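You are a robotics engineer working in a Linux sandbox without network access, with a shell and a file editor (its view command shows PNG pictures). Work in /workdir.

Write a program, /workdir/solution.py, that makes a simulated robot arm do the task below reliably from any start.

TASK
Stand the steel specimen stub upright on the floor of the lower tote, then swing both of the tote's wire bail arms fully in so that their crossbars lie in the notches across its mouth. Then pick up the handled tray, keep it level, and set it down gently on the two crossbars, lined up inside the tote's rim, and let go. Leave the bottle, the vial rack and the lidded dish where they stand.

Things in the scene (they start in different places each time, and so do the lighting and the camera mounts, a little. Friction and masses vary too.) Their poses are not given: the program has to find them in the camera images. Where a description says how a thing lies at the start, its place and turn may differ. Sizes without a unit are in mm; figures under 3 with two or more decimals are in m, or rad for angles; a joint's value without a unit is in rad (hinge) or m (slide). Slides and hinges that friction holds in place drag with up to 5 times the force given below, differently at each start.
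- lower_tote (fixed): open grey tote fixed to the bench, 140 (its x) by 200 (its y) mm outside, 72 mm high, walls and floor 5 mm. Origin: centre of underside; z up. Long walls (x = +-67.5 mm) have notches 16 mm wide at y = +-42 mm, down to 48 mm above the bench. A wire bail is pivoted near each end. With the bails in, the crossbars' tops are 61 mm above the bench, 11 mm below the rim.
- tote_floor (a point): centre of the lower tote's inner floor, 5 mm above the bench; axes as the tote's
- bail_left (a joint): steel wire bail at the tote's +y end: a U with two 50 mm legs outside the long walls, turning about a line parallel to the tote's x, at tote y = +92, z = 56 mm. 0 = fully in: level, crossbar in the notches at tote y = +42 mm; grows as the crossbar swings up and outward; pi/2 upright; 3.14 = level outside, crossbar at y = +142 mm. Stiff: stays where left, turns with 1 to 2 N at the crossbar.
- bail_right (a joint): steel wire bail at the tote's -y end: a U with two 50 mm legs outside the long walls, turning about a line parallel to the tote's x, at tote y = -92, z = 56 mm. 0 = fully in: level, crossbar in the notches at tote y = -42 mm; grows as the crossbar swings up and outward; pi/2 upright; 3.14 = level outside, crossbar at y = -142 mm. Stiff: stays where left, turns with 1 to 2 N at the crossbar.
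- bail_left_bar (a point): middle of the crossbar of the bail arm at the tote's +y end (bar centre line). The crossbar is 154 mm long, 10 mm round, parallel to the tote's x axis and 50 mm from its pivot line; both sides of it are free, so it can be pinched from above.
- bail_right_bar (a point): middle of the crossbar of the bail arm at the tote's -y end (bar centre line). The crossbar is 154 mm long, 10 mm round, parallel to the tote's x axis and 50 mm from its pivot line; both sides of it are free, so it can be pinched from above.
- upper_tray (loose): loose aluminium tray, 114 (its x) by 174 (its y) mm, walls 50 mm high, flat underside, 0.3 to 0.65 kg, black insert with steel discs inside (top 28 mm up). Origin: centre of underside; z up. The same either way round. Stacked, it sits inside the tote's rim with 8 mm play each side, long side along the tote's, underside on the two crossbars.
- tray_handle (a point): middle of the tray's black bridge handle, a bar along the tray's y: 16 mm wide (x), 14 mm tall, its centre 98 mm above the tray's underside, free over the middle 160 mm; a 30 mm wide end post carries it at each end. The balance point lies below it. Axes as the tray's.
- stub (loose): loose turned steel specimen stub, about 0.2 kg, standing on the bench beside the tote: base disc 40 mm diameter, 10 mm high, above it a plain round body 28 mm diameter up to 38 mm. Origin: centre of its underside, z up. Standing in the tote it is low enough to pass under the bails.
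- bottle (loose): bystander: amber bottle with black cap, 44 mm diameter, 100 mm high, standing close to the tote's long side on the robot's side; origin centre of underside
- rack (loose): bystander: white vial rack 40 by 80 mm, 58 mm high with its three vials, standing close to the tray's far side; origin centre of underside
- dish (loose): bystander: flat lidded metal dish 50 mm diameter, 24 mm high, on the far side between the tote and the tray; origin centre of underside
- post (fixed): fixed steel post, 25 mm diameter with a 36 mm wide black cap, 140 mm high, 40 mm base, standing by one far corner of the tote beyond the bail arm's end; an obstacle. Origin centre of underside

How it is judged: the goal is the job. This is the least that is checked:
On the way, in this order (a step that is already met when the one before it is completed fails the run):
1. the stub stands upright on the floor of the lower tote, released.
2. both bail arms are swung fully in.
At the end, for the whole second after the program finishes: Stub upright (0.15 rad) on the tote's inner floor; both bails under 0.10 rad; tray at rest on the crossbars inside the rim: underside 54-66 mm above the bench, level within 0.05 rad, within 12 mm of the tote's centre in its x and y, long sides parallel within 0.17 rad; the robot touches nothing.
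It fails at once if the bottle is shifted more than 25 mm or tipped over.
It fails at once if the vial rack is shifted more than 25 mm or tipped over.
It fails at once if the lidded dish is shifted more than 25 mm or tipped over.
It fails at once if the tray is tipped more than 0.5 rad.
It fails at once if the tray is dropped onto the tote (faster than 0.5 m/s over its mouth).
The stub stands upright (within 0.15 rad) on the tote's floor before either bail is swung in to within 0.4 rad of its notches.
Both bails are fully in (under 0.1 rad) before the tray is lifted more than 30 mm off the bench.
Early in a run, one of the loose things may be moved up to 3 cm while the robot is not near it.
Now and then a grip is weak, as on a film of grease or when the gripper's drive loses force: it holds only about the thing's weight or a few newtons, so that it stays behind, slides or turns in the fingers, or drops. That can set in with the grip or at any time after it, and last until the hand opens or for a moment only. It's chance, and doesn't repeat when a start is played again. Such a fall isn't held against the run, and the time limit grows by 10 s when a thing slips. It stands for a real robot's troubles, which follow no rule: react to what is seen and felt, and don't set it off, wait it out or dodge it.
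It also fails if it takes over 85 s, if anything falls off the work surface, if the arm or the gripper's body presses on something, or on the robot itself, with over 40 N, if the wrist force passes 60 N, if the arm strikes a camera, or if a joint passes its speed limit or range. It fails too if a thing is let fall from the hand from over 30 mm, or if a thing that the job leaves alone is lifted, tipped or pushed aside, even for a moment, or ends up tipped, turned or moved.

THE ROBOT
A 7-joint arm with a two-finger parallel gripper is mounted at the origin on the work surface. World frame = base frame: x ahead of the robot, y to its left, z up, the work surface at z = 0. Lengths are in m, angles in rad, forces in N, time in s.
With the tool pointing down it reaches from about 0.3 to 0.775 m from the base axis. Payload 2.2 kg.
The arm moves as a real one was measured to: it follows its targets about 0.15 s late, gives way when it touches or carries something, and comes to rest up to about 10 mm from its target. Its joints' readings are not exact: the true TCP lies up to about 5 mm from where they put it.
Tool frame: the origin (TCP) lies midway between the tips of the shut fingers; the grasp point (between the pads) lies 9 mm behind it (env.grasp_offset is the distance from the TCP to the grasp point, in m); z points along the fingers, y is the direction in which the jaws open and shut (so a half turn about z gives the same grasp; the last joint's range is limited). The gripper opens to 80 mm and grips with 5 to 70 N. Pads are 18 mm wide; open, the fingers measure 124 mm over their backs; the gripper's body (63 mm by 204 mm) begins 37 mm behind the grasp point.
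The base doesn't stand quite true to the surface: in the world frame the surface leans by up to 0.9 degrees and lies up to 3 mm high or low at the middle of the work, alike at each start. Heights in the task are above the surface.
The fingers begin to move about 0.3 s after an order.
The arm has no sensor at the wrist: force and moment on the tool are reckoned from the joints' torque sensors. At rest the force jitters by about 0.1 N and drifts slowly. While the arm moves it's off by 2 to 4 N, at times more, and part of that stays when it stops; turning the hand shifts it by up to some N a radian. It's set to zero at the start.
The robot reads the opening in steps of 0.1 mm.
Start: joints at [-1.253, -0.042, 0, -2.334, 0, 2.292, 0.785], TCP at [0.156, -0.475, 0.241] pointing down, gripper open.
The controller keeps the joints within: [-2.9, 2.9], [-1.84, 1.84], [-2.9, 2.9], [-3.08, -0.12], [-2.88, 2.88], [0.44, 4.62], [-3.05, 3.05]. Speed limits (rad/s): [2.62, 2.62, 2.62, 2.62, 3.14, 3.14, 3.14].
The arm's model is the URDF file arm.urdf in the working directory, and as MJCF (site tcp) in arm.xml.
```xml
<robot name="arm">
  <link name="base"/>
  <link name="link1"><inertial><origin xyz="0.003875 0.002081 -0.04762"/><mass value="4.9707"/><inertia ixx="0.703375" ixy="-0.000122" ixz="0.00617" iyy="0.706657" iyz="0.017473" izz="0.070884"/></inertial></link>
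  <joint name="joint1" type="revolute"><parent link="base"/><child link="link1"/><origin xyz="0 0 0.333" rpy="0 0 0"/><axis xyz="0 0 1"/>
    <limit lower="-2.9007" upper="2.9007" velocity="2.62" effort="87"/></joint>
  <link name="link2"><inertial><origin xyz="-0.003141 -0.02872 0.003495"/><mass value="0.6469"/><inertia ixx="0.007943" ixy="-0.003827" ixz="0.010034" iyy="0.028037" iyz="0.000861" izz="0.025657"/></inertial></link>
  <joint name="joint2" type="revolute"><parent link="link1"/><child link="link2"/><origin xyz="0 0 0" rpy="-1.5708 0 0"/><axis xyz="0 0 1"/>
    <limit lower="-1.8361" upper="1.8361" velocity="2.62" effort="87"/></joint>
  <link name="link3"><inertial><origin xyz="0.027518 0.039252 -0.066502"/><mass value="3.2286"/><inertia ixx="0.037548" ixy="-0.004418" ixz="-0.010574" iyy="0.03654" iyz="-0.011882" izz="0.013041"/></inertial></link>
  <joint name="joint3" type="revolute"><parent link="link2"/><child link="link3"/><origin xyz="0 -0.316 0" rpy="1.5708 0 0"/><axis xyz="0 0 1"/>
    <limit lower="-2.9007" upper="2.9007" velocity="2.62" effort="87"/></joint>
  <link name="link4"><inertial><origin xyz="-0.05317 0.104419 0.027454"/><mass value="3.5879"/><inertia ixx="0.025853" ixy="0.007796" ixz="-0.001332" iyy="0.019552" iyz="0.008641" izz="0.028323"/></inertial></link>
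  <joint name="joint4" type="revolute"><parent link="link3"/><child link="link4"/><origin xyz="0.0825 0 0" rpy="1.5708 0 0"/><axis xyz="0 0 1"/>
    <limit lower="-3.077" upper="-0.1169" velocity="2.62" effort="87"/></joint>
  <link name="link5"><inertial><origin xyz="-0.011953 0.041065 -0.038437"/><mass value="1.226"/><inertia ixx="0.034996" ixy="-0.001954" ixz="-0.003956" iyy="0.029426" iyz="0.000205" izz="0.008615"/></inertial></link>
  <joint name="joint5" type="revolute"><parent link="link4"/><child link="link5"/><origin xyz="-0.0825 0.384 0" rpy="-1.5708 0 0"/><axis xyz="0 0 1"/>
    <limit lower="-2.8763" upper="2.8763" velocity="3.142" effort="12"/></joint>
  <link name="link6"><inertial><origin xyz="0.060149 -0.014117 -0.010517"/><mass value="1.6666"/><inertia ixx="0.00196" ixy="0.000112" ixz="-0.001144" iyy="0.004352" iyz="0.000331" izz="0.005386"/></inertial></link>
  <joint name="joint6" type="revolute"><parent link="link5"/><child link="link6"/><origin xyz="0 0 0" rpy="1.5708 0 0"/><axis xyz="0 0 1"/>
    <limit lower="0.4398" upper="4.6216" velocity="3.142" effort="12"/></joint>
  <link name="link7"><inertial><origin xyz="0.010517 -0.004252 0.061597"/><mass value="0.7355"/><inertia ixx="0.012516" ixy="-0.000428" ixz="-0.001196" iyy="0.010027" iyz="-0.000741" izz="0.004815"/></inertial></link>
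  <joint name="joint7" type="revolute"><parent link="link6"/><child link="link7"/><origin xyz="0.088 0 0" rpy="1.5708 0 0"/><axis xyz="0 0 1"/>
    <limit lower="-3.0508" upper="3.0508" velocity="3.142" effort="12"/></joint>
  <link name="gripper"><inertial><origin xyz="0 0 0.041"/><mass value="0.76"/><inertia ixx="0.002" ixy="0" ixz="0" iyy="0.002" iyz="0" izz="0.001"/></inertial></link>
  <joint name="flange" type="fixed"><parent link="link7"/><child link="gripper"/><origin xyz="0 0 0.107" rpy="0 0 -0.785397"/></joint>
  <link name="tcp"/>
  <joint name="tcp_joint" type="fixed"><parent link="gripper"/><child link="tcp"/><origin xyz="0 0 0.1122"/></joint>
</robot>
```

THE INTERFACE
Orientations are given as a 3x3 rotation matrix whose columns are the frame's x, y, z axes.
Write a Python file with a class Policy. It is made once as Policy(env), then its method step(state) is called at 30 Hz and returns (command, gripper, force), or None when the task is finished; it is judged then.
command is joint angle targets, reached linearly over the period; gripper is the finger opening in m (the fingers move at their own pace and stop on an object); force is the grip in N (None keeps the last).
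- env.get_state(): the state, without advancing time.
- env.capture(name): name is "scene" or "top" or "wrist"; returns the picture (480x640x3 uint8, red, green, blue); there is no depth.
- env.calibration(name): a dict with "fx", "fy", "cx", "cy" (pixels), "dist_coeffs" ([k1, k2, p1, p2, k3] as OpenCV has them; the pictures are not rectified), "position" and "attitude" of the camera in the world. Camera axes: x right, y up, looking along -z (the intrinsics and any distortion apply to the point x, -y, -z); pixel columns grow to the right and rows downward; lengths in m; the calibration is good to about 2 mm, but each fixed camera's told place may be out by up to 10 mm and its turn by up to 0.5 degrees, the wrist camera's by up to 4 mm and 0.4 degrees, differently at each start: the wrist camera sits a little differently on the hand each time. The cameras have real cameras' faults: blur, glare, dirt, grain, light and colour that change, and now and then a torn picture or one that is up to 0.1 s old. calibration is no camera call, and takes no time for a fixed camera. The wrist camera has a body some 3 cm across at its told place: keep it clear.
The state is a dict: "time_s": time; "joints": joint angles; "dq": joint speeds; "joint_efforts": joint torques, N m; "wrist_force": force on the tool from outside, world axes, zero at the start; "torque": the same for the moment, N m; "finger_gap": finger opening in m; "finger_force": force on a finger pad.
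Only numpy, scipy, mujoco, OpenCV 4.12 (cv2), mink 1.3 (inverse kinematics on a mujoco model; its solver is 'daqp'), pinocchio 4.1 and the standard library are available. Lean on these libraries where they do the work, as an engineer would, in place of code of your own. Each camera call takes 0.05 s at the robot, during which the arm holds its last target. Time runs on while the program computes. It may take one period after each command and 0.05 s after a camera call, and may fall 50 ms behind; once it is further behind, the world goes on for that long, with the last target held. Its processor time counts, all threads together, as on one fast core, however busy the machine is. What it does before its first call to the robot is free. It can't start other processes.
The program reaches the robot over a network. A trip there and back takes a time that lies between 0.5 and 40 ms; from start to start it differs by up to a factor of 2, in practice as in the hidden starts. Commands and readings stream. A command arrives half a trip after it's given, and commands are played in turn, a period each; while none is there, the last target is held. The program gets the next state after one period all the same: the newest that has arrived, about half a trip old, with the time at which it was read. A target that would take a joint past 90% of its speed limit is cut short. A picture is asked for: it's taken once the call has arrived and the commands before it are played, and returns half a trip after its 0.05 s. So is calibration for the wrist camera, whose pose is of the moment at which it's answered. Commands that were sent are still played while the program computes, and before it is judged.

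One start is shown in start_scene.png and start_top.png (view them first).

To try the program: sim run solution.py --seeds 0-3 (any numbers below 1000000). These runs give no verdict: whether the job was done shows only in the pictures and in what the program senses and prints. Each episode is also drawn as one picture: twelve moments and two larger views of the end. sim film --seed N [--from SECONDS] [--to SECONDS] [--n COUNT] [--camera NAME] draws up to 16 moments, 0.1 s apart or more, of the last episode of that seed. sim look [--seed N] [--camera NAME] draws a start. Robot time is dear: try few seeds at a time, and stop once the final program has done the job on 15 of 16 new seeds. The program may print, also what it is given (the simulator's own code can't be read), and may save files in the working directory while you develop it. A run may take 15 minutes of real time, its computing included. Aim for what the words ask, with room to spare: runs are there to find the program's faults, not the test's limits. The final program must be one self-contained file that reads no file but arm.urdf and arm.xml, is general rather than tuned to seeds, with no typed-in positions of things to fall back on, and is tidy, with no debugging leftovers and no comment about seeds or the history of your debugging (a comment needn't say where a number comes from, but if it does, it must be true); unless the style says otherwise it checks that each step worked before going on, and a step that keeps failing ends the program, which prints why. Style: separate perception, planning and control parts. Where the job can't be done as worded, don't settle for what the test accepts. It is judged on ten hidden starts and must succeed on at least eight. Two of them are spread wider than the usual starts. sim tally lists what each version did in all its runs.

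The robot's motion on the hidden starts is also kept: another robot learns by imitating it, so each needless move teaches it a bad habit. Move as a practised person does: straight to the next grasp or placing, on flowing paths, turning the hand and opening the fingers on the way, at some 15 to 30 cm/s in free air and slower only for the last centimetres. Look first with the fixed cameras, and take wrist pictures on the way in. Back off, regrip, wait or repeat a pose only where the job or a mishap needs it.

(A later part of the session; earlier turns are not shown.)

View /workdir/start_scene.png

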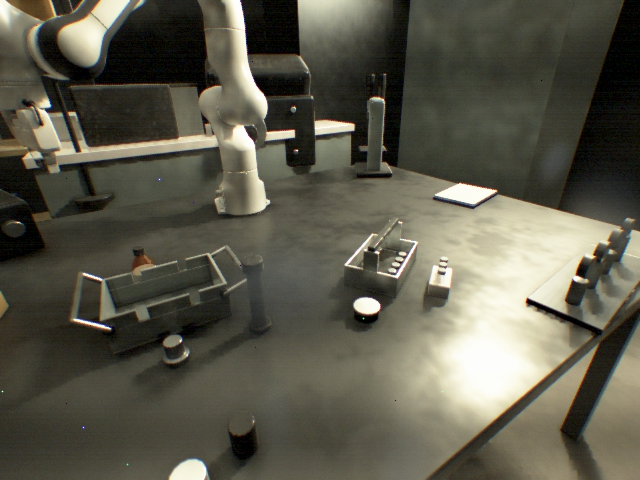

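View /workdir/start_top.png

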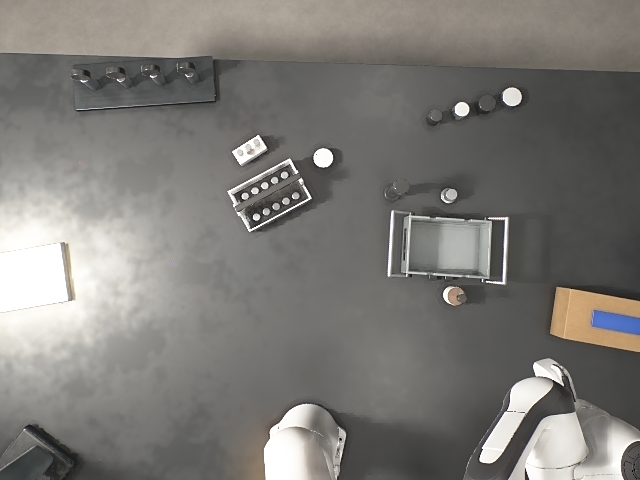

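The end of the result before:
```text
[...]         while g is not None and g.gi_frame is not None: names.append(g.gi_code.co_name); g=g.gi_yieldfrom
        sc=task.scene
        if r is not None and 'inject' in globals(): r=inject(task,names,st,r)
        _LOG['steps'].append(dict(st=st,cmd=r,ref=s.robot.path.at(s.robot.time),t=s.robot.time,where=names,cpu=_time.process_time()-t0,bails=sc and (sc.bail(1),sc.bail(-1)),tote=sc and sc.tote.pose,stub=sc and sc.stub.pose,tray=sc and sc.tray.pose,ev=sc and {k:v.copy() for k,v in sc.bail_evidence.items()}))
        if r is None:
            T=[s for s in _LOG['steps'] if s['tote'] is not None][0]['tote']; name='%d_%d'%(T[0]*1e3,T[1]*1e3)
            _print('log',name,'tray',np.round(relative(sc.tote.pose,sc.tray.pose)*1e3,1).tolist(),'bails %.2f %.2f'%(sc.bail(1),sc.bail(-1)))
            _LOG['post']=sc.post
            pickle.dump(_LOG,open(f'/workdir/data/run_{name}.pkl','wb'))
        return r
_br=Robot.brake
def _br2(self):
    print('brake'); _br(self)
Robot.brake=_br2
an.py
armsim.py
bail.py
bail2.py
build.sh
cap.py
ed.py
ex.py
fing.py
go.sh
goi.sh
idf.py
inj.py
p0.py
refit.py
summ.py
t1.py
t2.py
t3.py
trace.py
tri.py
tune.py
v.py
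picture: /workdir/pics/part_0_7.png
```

View /workdir/pics/part_0_7.png

```bash
cd /workdir && cat dev/inj.py; tail -5 inj.py; cat /tmp/out.txt; cat src/a_head.py src/c_scene.py src/d_plan.py
```

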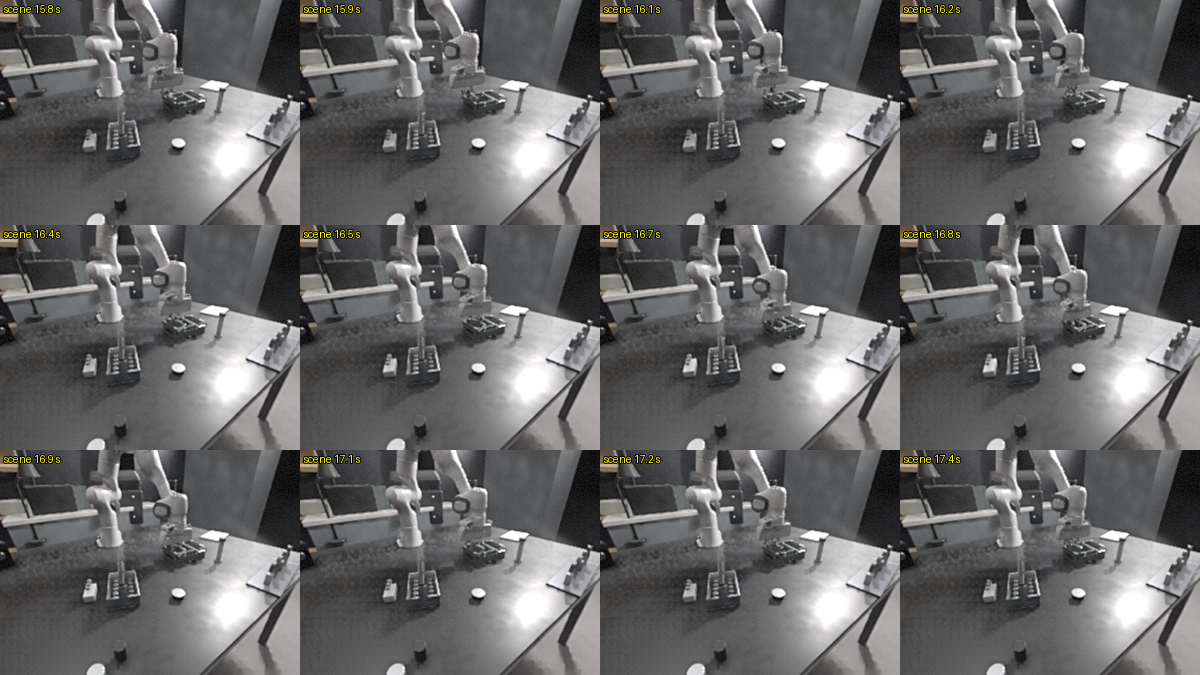

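```text

_F={'i':0,'until':None,'prev':None}
def inject(task,names,st,r):
    if _F['i']>=len(PLAN) or task.moves is None: return r
    held,cond,kind=PLAN[_F['i']]; m=task.moves
    if _F['until'] is None:
        if m.held==held:
            h=task.robot.hand; up=h[2]-m.picked_at[2]; far=np.linalg.norm(h[:2]-m.picked_at[:2]); l=to_local(task.scene.tote.pose,h[:3]); c=np.linalg.norm(l[:2])
            if eval(cond): _F['until']=1; print('INJECT',held,cond,kind)
        if _F['until'] is None: return r
    if m.held is None:
        _F['until']=None; _F['i']+=1; return r
    return (r[0],m.held_gap+.008,r[2]) if kind=='open' else (r[0],r[1],5.)
        if _F['until'] is None: return r
    if m.held is None:
        _F['until']=None; _F['i']+=1; return r
    return (r[0],m.held_gap+.008,r[2]) if kind=='open' else (r[0],r[1],5.)
PLAN=[('stub','c<.04 and l[2]<.115','open'),('crossbar','True','weak'),('crossbar','abs(l[1])<.08','open'),('tray','c<.012','open')]
seed 7: stopped at 17.37 s: the force at the wrist passed 60 N (17.37 s, 0.43 s of it while the program computed)
  peaks (forces smoothed over 0.04 s; joint_speed as a share of its limit): {'wrist_N': 61.15, 'joint_speed': 0.32}
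  printed:
    6.5 INJECT stub c<.04 and l[2]<.115 open
    6.9 brake
    6.9 Trying to stand the stub in the tote: the stub slipped out of the fingers.
    10.4 INJECT crossbar True weak
    16.1 INJECT crossbar abs(l[1])<.08 open
    16.5 brake
    16.5 Trying to swing in the right bail: the crossbar slipped out of the fingers.
seed 7 drawn, picture: /workdir/pics/film_39_7.png
1 run
"""Stand the stub in the tote, swing both bails in and stack the tray on them.

Perception  Edge models of the things are fitted to the pictures: first to the fixed
            cameras', then to wrist pictures taken on the way in.
Planning    Hand poses are chosen for clearance; lift, traverse and descent are
            overlapped as far as the obstacles allow.
Control     Overlapping strokes give the hand's path. Joint targets carry feed-forward
            for the arm's lag, friction and load.
Task        The steps, each checked by sight and touch and retried if it went wrong.

A pose is (x, y, z, yaw, pitch, roll); units are m, rad, N and s. A hand pose with zero
angles points down, with the camera on its +x side and the jaws along y.
"""
from collections import Counter, deque

import cv2
import mink
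import mujoco
import numpy as np

cv2.setNumThreads(1)

# ======================================================================================
# Dimensions and geometry
# ======================================================================================
TOTE_HALF, TOTE_WALL, TOTE_RIM = (0.070, 0.100), 0.005, 0.072
NOTCH_Y, NOTCH_HALF = 0.042, 0.008
PIVOT_Y, PIVOT_Z, BAIL_LEG, LEG_RADIUS = 0.092, 0.056, 0.050, 0.0035
BAR_HALF, BAR_RADIUS = 0.077, 0.005
BAIL_SIDES = (1, -1)
SEAT_HEIGHT = PIVOT_Z + BAR_RADIUS
TRAY_HALF, TRAY_WALL, TRAY_RIM = (0.057, 0.087), 0.004, 0.050
DISC_RADIUS, DISC_TOP = 0.009, 0.028
DISC_CENTRES = [(x, 0.028 * row, 0) for x in (-0.030, 0.030) for row in range(-2, 3)]
HANDLE_HALF_WIDTH, HANDLE_Z, HANDLE_TOP = 0.008, 0.098, 0.105
STUB_RADIUS, STUB_TOP, STUB_BASE_RADIUS, STUB_BASE_TOP = 0.014, 0.038, 0.020, 0.010
POST_RADIUS, POST_CAP_RADIUS, POST_BASE_RADIUS, POST_TOP = 0.0125, 0.018, 0.020, 0.140
BOTTLE_RADIUS, BOTTLE_TOP = 0.022, 0.100
DISH_RADIUS, DISH_TOP = 0.025, 0.024
RACK_TOP = 0.058
MAY_BE_MOVED = 0.030
FULLY_OPEN, PAD_HEIGHT, BODY_HEIGHT = 0.080, 0.009, 0.046  # heights above the fingertips
PERIOD, CAPTURE_TIME = 1 / 30, 0.05
POINT_DOWN = np.diag([1.0, -1.0, -1.0])


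class Failure(Exception):
    """The job cannot be completed."""


class Mishap(Exception):
    """A step went wrong and can be tried again."""


def pose_of(x=0.0, y=0.0, z=0.0, yaw=0.0, pitch=0.0, roll=0.0):
    return np.array([x, y, z, yaw, pitch, roll], float)


def rotation(pose):
    (cy, cp, cr), (sy, sp, sr) = np.cos(pose[3:]), np.sin(pose[3:])
    return np.array([[cy * cp, cy * sp * sr - sy * cr, cy * sp * cr + sy * sr],
                     [sy * cp, sy * sp * sr + cy * cr, sy * sp * cr - cy * sr],
                     [-sp, cp * sr, cp * cr]])


def pose_from(position, matrix):
    return pose_of(*position, np.arctan2(matrix[1, 0], matrix[0, 0]),
                   -np.arcsin(np.clip(matrix[2, 0], -1, 1)),
                   np.arctan2(matrix[2, 1], matrix[2, 2]))


def to_world(pose, points):
    return np.asarray(points) @ rotation(pose).T + pose[:3]


def to_local(pose, points):
    return (np.asarray(points) - pose[:3]) @ rotation(pose)


def compose(frame, local):
    return pose_from(to_world(frame, local[:3]), rotation(frame) @ rotation(local))


def relative(frame, pose):
    return pose_from(to_local(frame, pose[:3]), rotation(frame).T @ rotation(pose))


def distance(a, b=np.zeros(6)):
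    """Distance between two poses, with turns counted at a radius of 0.2 m."""
    return max(np.linalg.norm((a - b)[:3]), 0.2 * np.linalg.norm((a - b)[3:]))


def sideways(a, b):
    """Distance between two poses apart from their heights."""
    return distance((a - b) * (1, 1, 0, 1, 1, 1))


def wrap(angle, period=2 * np.pi):
    return (angle + period / 2) % period - period / 2


def unit(vectors):
    return vectors / np.maximum(np.linalg.norm(vectors, axis=-1, keepdims=True), 1e-12)


def grid(xs, ys, zs=(0.0,)):
    return np.stack(np.meshgrid(xs, ys, zs, indexing='ij'), -1).reshape(-1, 3)


def span(reach, step):
    return np.arange(-round(reach / step), round(reach / step) + 1) * step


def ring(radius, z, count):
    angles = np.linspace(0, 2 * np.pi, count, endpoint=False)
    return np.c_[radius * np.cos(angles), radius * np.sin(angles), np.full(count, z)]


def bar_centre(side, angle):
    """Middle of a bail's crossbar in the tote's frame."""
    return np.stack([0 * angle, side * (PIVOT_Y - BAIL_LEG * np.cos(angle)),
                     PIVOT_Z + BAIL_LEG * np.sin(angle)], -1)


def outside_by(points, half):
    """Horizontal distance of local points from a centred rectangle; negative inside."""
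    beyond = np.abs(points[..., :2]) - half
    return np.linalg.norm(np.maximum(beyond, 0), axis=-1) + np.minimum(beyond.max(-1), 0)


# ======================================================================================
# Perception: what is known of the scene
# ======================================================================================
class Track:
    """A thing's pose: a rough guess until there are wrist sightings to average.

    A picture may be older than it seems, so a sighting is a pose for each possible age.
    The ages are taken on which the sightings agree best.
    """

    AGE_ODDS = np.where(WristView.AGES == 0, 1.0, 0.2)

    def __init__(self, guess):
        self.pose, self.sightings, self.is_sure = guess, [], False

    def add(self, pose, view, level_known=False):
        seen = relative(view.hand, pose)
        by_age = np.array([compose(hand, seen) for hand in view.hands])
        if level_known:
            ray = pose[:3] - view.position
            by_age[:, :3] += np.outer((pose[2] - by_age[:, 2]) / ray[2], ray)
            by_age[:, 3:] = 0
        self.sightings.append((by_age, view.hand, view.speed, view.drift))
        self.pose, self.is_sure = self.estimate(view.hand)

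    def estimate(self, hand):
        """The pose, favouring sightings from near `hand`, where the arm errs alike; and
        whether a picture taken without sideways motion bears it out."""
        by_age, hands, speeds, drifts = map(np.array, zip(*self.sightings[-24:]))
        marks = by_age[..., :4] * (1, 1, 1, 0.1)
        apart = np.linalg.norm(marks.reshape(-1, 1, 1, 4) - marks, axis=-1)
        agreement = self.AGE_ODDS * np.exp(-0.5 * (apart / 0.003) ** 2)
        recency = 0.8 ** np.arange(len(by_age))[::-1]
        best = agreement[(np.log(0.02 + agreement.max(-1)) @ recency).argmax()]
        away = np.linalg.norm(hands[:, :3] - hand[:3], axis=1)
        weights = best.max(1) / ((0.001 + 0.01 * speeds) ** 2 + (0.03 * away) ** 2)
        pose = np.average(by_age[np.arange(len(by_age)), best.argmax(1)], 0, weights)
        return pose, bool(np.any((drifts < 0.005) & (best.max(1) > 0.1)))


class Scene:
    """Finds the things and keeps their poses up to date.

    Bails, post, bottle and dish are measured against the tote as the same picture shows
    it, so that a camera's own pose error drops out.
    """

    ANGLES = np.arange(-0.15, 3.3, 0.02)
    TURNS = span(0.024, 0.012)
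    RIGID = (0.01, 0.01, 0.004, 0.02, 0.008, 0.008)
    FLAT = (0.01, 0.01, 0.0, 0.02, 0.0, 0.0)
    UPRIGHT = (0.005, 0.005, 0.0, 0.0, 0.0, 0.0)
    WORK_CENTRE, WORK_REACH = (0.52, 0.0), 0.52

    def __init__(self, top, side):
        self.bail_evidence = {s: np.zeros(len(self.ANGLES)) for s in BAIL_SIDES}
        totes, trays = top.rim_candidates(
            [np.subtract(TOTE_HALF, TOTE_WALL / 2), np.subtract(TRAY_HALF, TRAY_WALL / 2)],
            [TOTE_RIM, TRAY_RIM], self.WORK_CENTRE, self.WORK_REACH)
        self.tray = Track(self.best_fit(top, trays, tray_edges, 'tray'))
        totes = [t for t in totes if np.linalg.norm(t[:2] - self.tray.pose[:2]) > 0.1]
        self.tote = Track(self.best_fit(top, totes, tote_edges, 'tote'))
        self.weigh_bails(top, self.tote.pose)
        rough = side.search(self.tote.pose, self.whole_tote_edges, 0.036, 0.003)
        self.tote_in_side_view = side.fit(rough, tote_edges, self.RIGID, (3, 2, 2))[0]
        self.weigh_bails(side, self.tote_in_side_view)
        views = [(top, self.tote.pose), (side, self.tote_in_side_view)]

        places = grid(span(0.24, 0.003), span(0.24, 0.003))
        from_tote = outside_by(places, TOTE_HALF)
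        from_tray = outside_by(to_local(self.tray.pose, to_world(self.tote.pose, places)), TRAY_HALF)
        free = (from_tote > 0.018) & (from_tray > 0.015)
        near_side = places[free & (places[:, 0] < -TOTE_HALF[0]) & (from_tote < 0.1)]
        self.bottle = near_side[top.amber(self.tote.pose, near_side).argmax()]
        free &= np.linalg.norm(places - self.bottle, axis=1) > 0.035
        corners = free & (places[:, 0] > 0.06) & (np.abs(places[:, 1]) > 0.06) & (from_tote < 0.13)
        self.post = self.likeliest(views, post_edges, places[corners])
        free &= np.linalg.norm(places - self.post, axis=1) > 0.035
        stub = self.likeliest(views, stub_edges, places[free & (from_tote < 0.12)])
        self.stub = Track(pose_of(*to_world(self.tote.pose, stub)))
        around = stub + grid(span(0.12, 0.003), span(0.12, 0.003))
        around = around[np.linalg.norm(around - stub, axis=1) > 0.04]
        scores = top.score_area(self.tote.pose, dish_edges, around)
        self.dish = around[scores.argmax()] if scores.max() > 0.4 else None

    def best_fit(self, view, candidates, model, name):
        fits = [view.fit(view.search(pose, model, 0.004, 0.001, turns=self.TURNS), model,
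                         self.FLAT, (2, 2))[0] for pose in candidates]
        scores = [view.score(pose, model(to_local(pose, view.position))) for pose in fits]
        if max(scores, default=0) < 0.08:
            raise Failure(f'the top camera does not show the {name}')
        return fits[np.argmax(scores)]

    @staticmethod
    def likeliest(views, model, places):
        return places[sum(view.score_area(tote, model, places) for view, tote in views).argmax()]

    def whole_tote_edges(self, eye):
        bars = [crossbar_edges(side, self.bail(side), eye) for side in BAIL_SIDES]
        return np.vstack([tote_edges(eye)[::2], *bars])

    def weigh_bails(self, view, tote):
        """Add a picture's evidence for each bail angle.

        A highlight along a bar looks like its outline, but has more edges outside it.
        """
        eye = to_local(tote, view.position)
        for side in BAIL_SIDES:
            outline, *outside = (view.score(tote, crossbar_edges(side, self.ANGLES, eye, BAR_RADIUS + extra))
                                 for extra in (0, 0.0025, 0.004))
            legs = view.score(tote, leg_edges(side, self.ANGLES, eye))
            self.bail_evidence[side] += 0.6 * (outline - 0.4 * sum(outside)) + 0.4 * legs

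    def bail(self, side):
        return self.ANGLES[np.convolve(self.bail_evidence[side], (1, 2, 1), 'same').argmax()]

    def bail_was_moved(self, side, angle, doubt, trust=0.03):
        """Start afresh on a bail that the hand left within `doubt` of `angle`."""
        off = np.abs(self.ANGLES - angle)
        self.bail_evidence[side] = trust * np.exp(-(off / 0.08) ** 2) - 5 * np.maximum(off - doubt, 0)

    def see_tote(self, view):
        if len(self.tote.sightings) >= 3:
            rough = view.search(self.tote.pose, self.whole_tote_edges, 0.006 + view.drift, 0.002)
        else:
            rough = view.search(self.tote.pose, self.whole_tote_edges, 0.030, 0.002, turns=self.TURNS[::2])
        pose, in_view, matched = view.fit(rough, tote_edges, self.RIGID)
        if in_view < 0.4 or matched < 0.5:
            return
        before = self.tote.pose
        self.tote.add(pose, view)
        for track in (self.stub, self.tray):
            if not track.sightings:
                track.pose = track.pose + pose_of(*(self.tote.pose - before)[:4])
        self.weigh_bails(view, pose)

    def is_over_tote(self, points):
        return outside_by(to_local(self.tote.pose, points), TOTE_HALF) < 0

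    def standing_at(self, place):
        """Pose of a stub that stands here, on the bench or on the tote's floor."""
        return pose_of(*place[:2], self.tote.pose[2] + TOTE_WALL * self.is_over_tote(place[:3]))

    def see_stub(self, view, reach=0.04):
        rough = view.search(self.standing_at(self.stub.pose), stub_edges, reach, 0.002)
        pose, in_view, matched = view.fit(rough, stub_edges, self.UPRIGHT)
        if in_view > 0.7 and matched > 0.6:
            self.stub.add(pose, view, level_known=True)

    def find_stub(self, view):
        """Look for a stub that got away, standing anywhere round its last known place."""
        places = self.standing_at(self.stub.pose)[:3] + grid(span(0.14, 0.002), span(0.14, 0.002))
        places[:, 2] = self.tote.pose[2] + TOTE_WALL * self.is_over_tote(places)
        best = places[view.score_area(pose_of(), stub_edges, places).argmax()]
        pose, in_view, matched = view.fit(pose_of(*best), stub_edges, self.UPRIGHT)
        if in_view > 0.7 and matched > 0.65:
            self.stub.add(pose, view, level_known=True)

    def see_tray(self, view):
        # Pictures from afar are too coarse to be worth a search for a turned tray.
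        for turns in ((0.0,), span(0.16, 0.04))[:1 + (view.drift < 0.005)]:
            rough = view.search(self.tray.pose, tray_edges, 0.039, 0.003, turns=turns)
            pose, in_view, matched = view.fit(rough, tray_edges, self.RIGID)
            if in_view > 0.6 and matched > 0.5:
                self.tray.add(pose, view)
                return

    def find_tray(self, view):
        """Look for a tray that got away: on the bench, on the tote, or askew between."""
        def few_edges(eye):
            return tray_edges(eye)[::2]
        level = self.tote.pose[2]
        lies = [(0.0, 0.0, 0.0), (SEAT_HEIGHT, 0.0, 0.0), (TOTE_RIM, 0.0, 0.0)]
        lies += [(height, *tilt) for height, size in ((0.012, 0.15), (0.025, 0.3), (0.066, 0.08), (0.066, 0.2))
                 for tilt in ((size, 0), (-size, 0), (0, size), (0, -size))]
        best = 0.5
        for height, pitch, roll in lies:
            start = pose_of(*self.tray.pose[:2], level + height, self.tray.pose[3], pitch, roll)
            pose = view.search(start, few_edges, 0.07, 0.0035, turns=span(0.2, 0.05))
            for reaches in ((8, 6, 5, 4), (4, 3, 2, 2)):
                pose, in_view, matched = view.fit(pose, tray_edges, (0.01, 0.01, 0.01, 0.04, 0.05, 0.05), reaches)
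            if in_view > 0.6 and matched > best:
                best, self.tray = matched, Track(pose)
                self.tray.add(pose, view)
            if best > 0.75:
                return

    def tray_is_seated(self):
        seated = relative(self.tote.pose, self.tray.pose)
        return bool(self.tray.sightings and np.abs(seated[:2]).max() < 0.011
                    and abs(seated[2] - SEAT_HEIGHT) < 0.0045 and np.abs(seated[4:]).max() < 0.04
                    and abs(wrap(seated[3], np.pi)) < 0.12)

    def tray_in_hand(self, view, expected):
        """The held tray's pose in the hand's frame, allowing for it to slide and swing."""
        def swung(pitch):
            turn = rotation(pose_of(pitch=pitch))
            pivot = np.array([0, 0, PAD_HEIGHT])
            return compose(view.hand, pose_from(pivot + turn @ (expected[:3] - pivot),
                                                turn @ rotation(expected)))
        freedom = (0.004, 0.004, 0.004, 0.01, 0.015, 0.015)
        pose, _, matched = view.fit(swung(0.0), tray_edges, freedom)
        if matched > 0.7:
            return relative(view.hand, pose)
        shifts = grid([0.0], span(0.006, 0.002), np.arange(-0.012, 0.003, 0.002))
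        poses = [swung(pitch) for pitch in span(0.24, 0.03)]
        scores = np.array([view.score_shifts(pose, tray_edges, shifts) for pose in poses])
        swing, shift = np.unravel_index(scores.argmax(), scores.shape)
        rough = np.r_[to_world(poses[swing], shifts[shift]), poses[swing][3:]]
        pose, _, matched = view.fit(rough, tray_edges, freedom)
        return relative(view.hand, pose) if matched > 0.5 else expected

    def obstacles(self, without=()):
        """Groups of upright columns (x, y, top, radius) that stand for the things."""
        def columns(frame, points, radius):
            return np.c_[to_world(frame, points), np.full(len(points), radius)]

        def stack(frame, place, tiers):
            return np.vstack([columns(frame, [place + (0, 0, top)], radius) for radius, top in tiers])

        def outline(half, wall, top, count):
            return rim_edges(np.subtract(half, wall / 2), 0, top, count)[:4 * count, :3]

        tote, tray = self.tote.pose, self.tray.pose
        handle = line_edges((0, -TRAY_HALF[1], HANDLE_TOP), (0, TRAY_HALF[1], HANDLE_TOP), 16)
        groups = {
            'tote': columns(tote, outline(TOTE_HALF, TOTE_WALL, TOTE_RIM, 18), TOTE_WALL / 2),
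            'post': stack(tote, self.post, [(POST_CAP_RADIUS + 0.004, POST_TOP)]),
            'bottle': stack(tote, self.bottle, [(BOTTLE_RADIUS + MAY_BE_MOVED, 0.070),
                                                (0.7 * BOTTLE_RADIUS + MAY_BE_MOVED, BOTTLE_TOP)]),
            'stub': stack(self.stub.pose, np.zeros(3), [(STUB_RADIUS, STUB_TOP),
                                                        (STUB_BASE_RADIUS, STUB_BASE_TOP)]),
            'tray': np.vstack([columns(tray, outline(TRAY_HALF, TRAY_WALL, TRAY_RIM, 10), 0.004),
                               columns(tray, handle[:, :3], HANDLE_HALF_WIDTH)])}
        if self.dish is not None:
            groups['dish'] = stack(tote, self.dish, [(DISH_RADIUS, DISH_TOP)])
        for side in BAIL_SIDES:
            bar = bar_centre(side, self.bail(side)) + (0, 0, BAR_RADIUS)
            pivot, end = np.array([0, side * PIVOT_Y, PIVOT_Z]), np.array([BAR_HALF, 0, 0])
            wire = np.vstack([np.linspace(bar - end, bar + end, 16), np.linspace(pivot + end, bar + end, 6),
                              np.linspace(pivot - end, bar - end, 6)])
            groups['bail', side] = columns(tote, wire, BAR_RADIUS)
        return [group for name, group in groups.items() if name not in without]


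class Cameras:
    """Takes pictures and gives each its camera pose."""

    def __init__(self, env, robot):
        self.env, self.robot = env, robot
        self.lens = env.calibration('wrist')
        self.mount = (to_local(robot.hand, self.lens['position']),
                      rotation(robot.hand).T @ self.lens['attitude'])

    def calibrate_mount(self):
        """Correct the wrist camera's place on the hand by where it sees the fingertips."""
        def model(eye):
            return fingertip_edges(self.robot.finger_gap)
        for _ in range(4):
            view = View(self.env.capture('wrist'), self.lens, *self.mount, 1.3)
            rough = view.search(pose_of(), model, 0.005, 0.001, heights=span(0.005, 0.00125))
            tips, _, matched = view.fit(rough, model, np.full(6, 0.003))
            if matched > 0.6:
                self.mount = (to_local(tips, self.mount[0]), rotation(tips).T @ self.mount[1])
                return

    def fixed(self, name):
        lens = self.env.calibration(name)
        return View(self.env.capture(name), lens, lens['position'], lens['attitude'], 0.8)

    def wrist(self):
        rgb = self.env.capture('wrist')
        self.robot.advance()
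        hands = [self.robot.hand_ago(CAPTURE_TIME + age) for age in WristView.AGES]
        return WristView(rgb, self.lens, self.mount, hands, self.robot.finger_gap)


# ======================================================================================
# Planning
# ======================================================================================
def hand_parts(gap, carried=None):
    """The hand as boxes in its own frame: centre x, y, half sizes x, y, underside height."""
    parts = [(0, 0, 0.025, 0.102, BODY_HEIGHT), (0, 0, 0.032, 0.102, BODY_HEIGHT + 0.010),
             (0.060, -0.010, 0.033, 0.022, 0.072),  # camera and its bracket
             (0, 0, 0.055, 0.055, 0.110)]  # wrist
    for side in (1, -1):
        parts += [(0, side * (gap / 2 + 0.0075), 0.010, 0.0075, 0.0),
                  (0, side * (gap / 2 + 0.011), 0.011, 0.011, 0.018)]
    return np.array(parts + ([carried] if carried else []))


def clearance(poses, parts, columns):
    """Least distance from the hand to the columns at each pose; negative where they meet."""
    local = np.array([to_local(pose, columns[:, :3]) for pose in poses])[:, :, None]
    beside = outside_by(local[..., :2] - parts[:, :2], parts[:, 2:4]) - columns[:, 3:]
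    above = parts[:, 4] - local[..., 2]
    distance = np.where((beside > 0) & (above > 0), np.hypot(beside, above), np.maximum(beside, above))
    return distance.min((1, 2), initial=1.0)


def nearby(groups, poses, reach=0.17):
    """Only the columns that the hand could come close to at these poses."""
    places = np.asarray(poses)[:, None, :2]
    return [group[np.linalg.norm(group[:, :2] - places, axis=-1).min(0) < reach + group[:, 3]]
            for group in groups]


def crowding(poses, parts, groups, wanted=0.015):
    """Cost of each pose for coming nearer to things than wanted."""
    return sum(((np.maximum(wanted - clearance(poses, parts, group), 0) / wanted) ** 3
                for group in nearby(groups, poses)), np.zeros(len(poses)))


def wrist_can_turn(hand):
    """Whether the last joint stays well inside its range at this hand pose."""
    return abs(np.pi / 4 + np.arctan2(hand[1], hand[0]) - hand[3]) < 2.85


def cruise_height(start, goal, lowest, parts, groups, margin):
    """The lowest height at which the hand can go straight across."""
    line = np.linspace(start, goal, 16)
    columns = np.vstack(nearby(groups, line))
    for height in np.arange(lowest, 0.32, 0.008):
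        line[:, 2] = height
        if clearance(line, parts, columns).min() >= margin:
            break
    return height


def corner_is_clear(poses, end, upright, parts, groups, margin):
    """Whether a rounded corner above `end` is as safe as the vertical it replaces.

    The path must also be vertical up to the height `upright`.
    """
    aside = np.array([sideways(pose, end) for pose in poses])
    if np.any(aside > 0.0015 + 2.0 * np.maximum(poses[:, 2] - upright, 0)):
        return False
    vertical = np.tile(end, (len(poses), 1))
    vertical[:, 2] = poses[:, 2]
    columns = np.vstack(nearby(groups, poses))
    needed = np.minimum(clearance(vertical, parts, columns), margin) - 0.002
    return np.all(clearance(poses, parts, columns) >= needed)


class Planner:
    """Chooses the hand poses for each step. A choice is a function that gives the pose
    from the latest sightings."""

    STUB_GAP, BAR_GAP, HANDLE_GAP = 0.048, 0.026, 0.040
    STUB_GRIP_HEIGHT = 0.027  # high enough for the hand's body to stay above the tote's rim
    BAR_DEPTH = 0.013  # deep between the pads: the turning crossbar rolls towards the tips

    def __init__(self, scene):
        self.scene = scene

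    def stub_grasp(self):
        scene = self.scene

        def grasp(turn, height):
            return pose_of(*scene.stub.pose[:2], scene.stub.pose[2] + height, scene.tote.pose[3] + turn)
        options = [(turn, self.STUB_GRIP_HEIGHT + extra) for turn in span(1.5, 0.15) for extra in (0, 0.003)]
        options = [option for option in options if wrist_can_turn(grasp(*option))]
        cost = crowding([grasp(*option) for option in options], hand_parts(self.STUB_GAP),
                        scene.obstacles(without=['stub']))
        cost += [0.15 * abs(turn) + 60 * height for turn, height in options]
        best = options[cost.argmin()]
        return lambda: grasp(*best)

    def stub_place(self, hand, height):
        """Where to stand the stub: off the middle, to leave room for pressing the bails home."""
        tote = self.scene.tote

        def place(x, y, turn):
            return pose_of(*to_world(tote.pose, (x, y, TOTE_WALL + height)), tote.pose[3] + turn)
        options = [(x, y, turn) for x in (0.015, 0.025) for y in span(0.02, 0.01) for turn in span(1.05, 0.175)]
        poses = np.array([place(*option) for option in options])
        cost = crowding(poses, hand_parts(self.STUB_GAP), self.scene.obstacles(without=['stub']))
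        cost += 0.05 * np.abs(poses[:, 3] - hand[3]) + [0.05 * abs(turn) + abs(y) - x for x, y, turn in options]
        best = options[cost.argmin()]
        return lambda: place(*best)

    def bail_arc(self, side):
        """The hand's pose for any angle of a bail, rolled at first if things are in the way."""
        scene = self.scene

        def pinch(angle, x, roll):
            fade = np.clip((angle - 1.0) / 1.5, 0, 1)
            hand = pose_of(yaw=scene.tote.pose[3], roll=roll * fade ** 2 * (3 - 2 * fade))
            bar = to_world(scene.tote.pose, bar_centre(side, angle) + (x, 0, 0))
            return np.r_[bar - self.BAR_DEPTH * rotation(hand)[:, 2], hand[3:]]
        options = [(x, side * roll) for x in span(0.036, 0.012) for roll in (0, 0.1, 0.2, 0.3)]
        groups = scene.obstacles(without=[('bail', side)])
        cost = sum(crowding([pinch(angle, *option) for option in options], hand_parts(self.BAR_GAP), groups)
                   for angle in (scene.bail(side), -0.15))
        cost += [abs(x) + 0.3 * abs(roll) for x, roll in options]
        best = options[cost.argmin()]
        return lambda angle: pinch(angle, *best)

    def tray_grasp(self, hand):
        tray = self.scene.tray

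        def grasp(turn, along, height):
            pose = compose(tray.pose, pose_of(0, along, height, turn))
            pose[3] = tray.pose[3] + turn
            if np.abs(pose[4:]).max() < 0.03:
                pose[4:] = 0
            return pose
        options = [(turn, along, HANDLE_Z - PAD_HEIGHT + extra) for turn in np.pi * span(1.5, 0.5)[::2]
                   for along in span(0.02, 0.01) for extra in (-0.001, 0.003)]
        options = [option for option in options if wrist_can_turn(grasp(*option))]
        poses = np.array([grasp(*option) for option in options])
        cost = crowding(poses, hand_parts(self.HANDLE_GAP), self.scene.obstacles(without=['tray']))
        cost += [0.05 * (abs(pose[3] - hand[3]) + abs(self.stacking_yaw(pose) - pose[3]))
                 + 20 * abs(along) + 30 * height for pose, (_, along, height) in zip(poses, options)]
        best = options[cost.argmin()]
        return lambda: grasp(*best)

    def stacking_yaw(self, hand):
        tote = self.scene.tote.pose
        yaws = [tote[3] + turn for turn in (-np.pi / 2, np.pi / 2) if wrist_can_turn(tote + pose_of(yaw=turn))]
        return min(yaws, key=lambda yaw: abs(yaw - hand[3]))

    def tray_place(self, hand, held):
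        """Hand pose that seats the tray, which lies at `held` in the hand's frame."""
        tote, _ = self.scene.tote.estimate(self.scene.tote.pose + pose_of(z=0.15))
        yaw = self.stacking_yaw(hand)
        seat = pose_of(*to_world(tote, (0, 0, SEAT_HEIGHT)), yaw + np.round(held[3] / (np.pi / 2)) * np.pi / 2)
        return compose(seat, relative(held, pose_of()))
```

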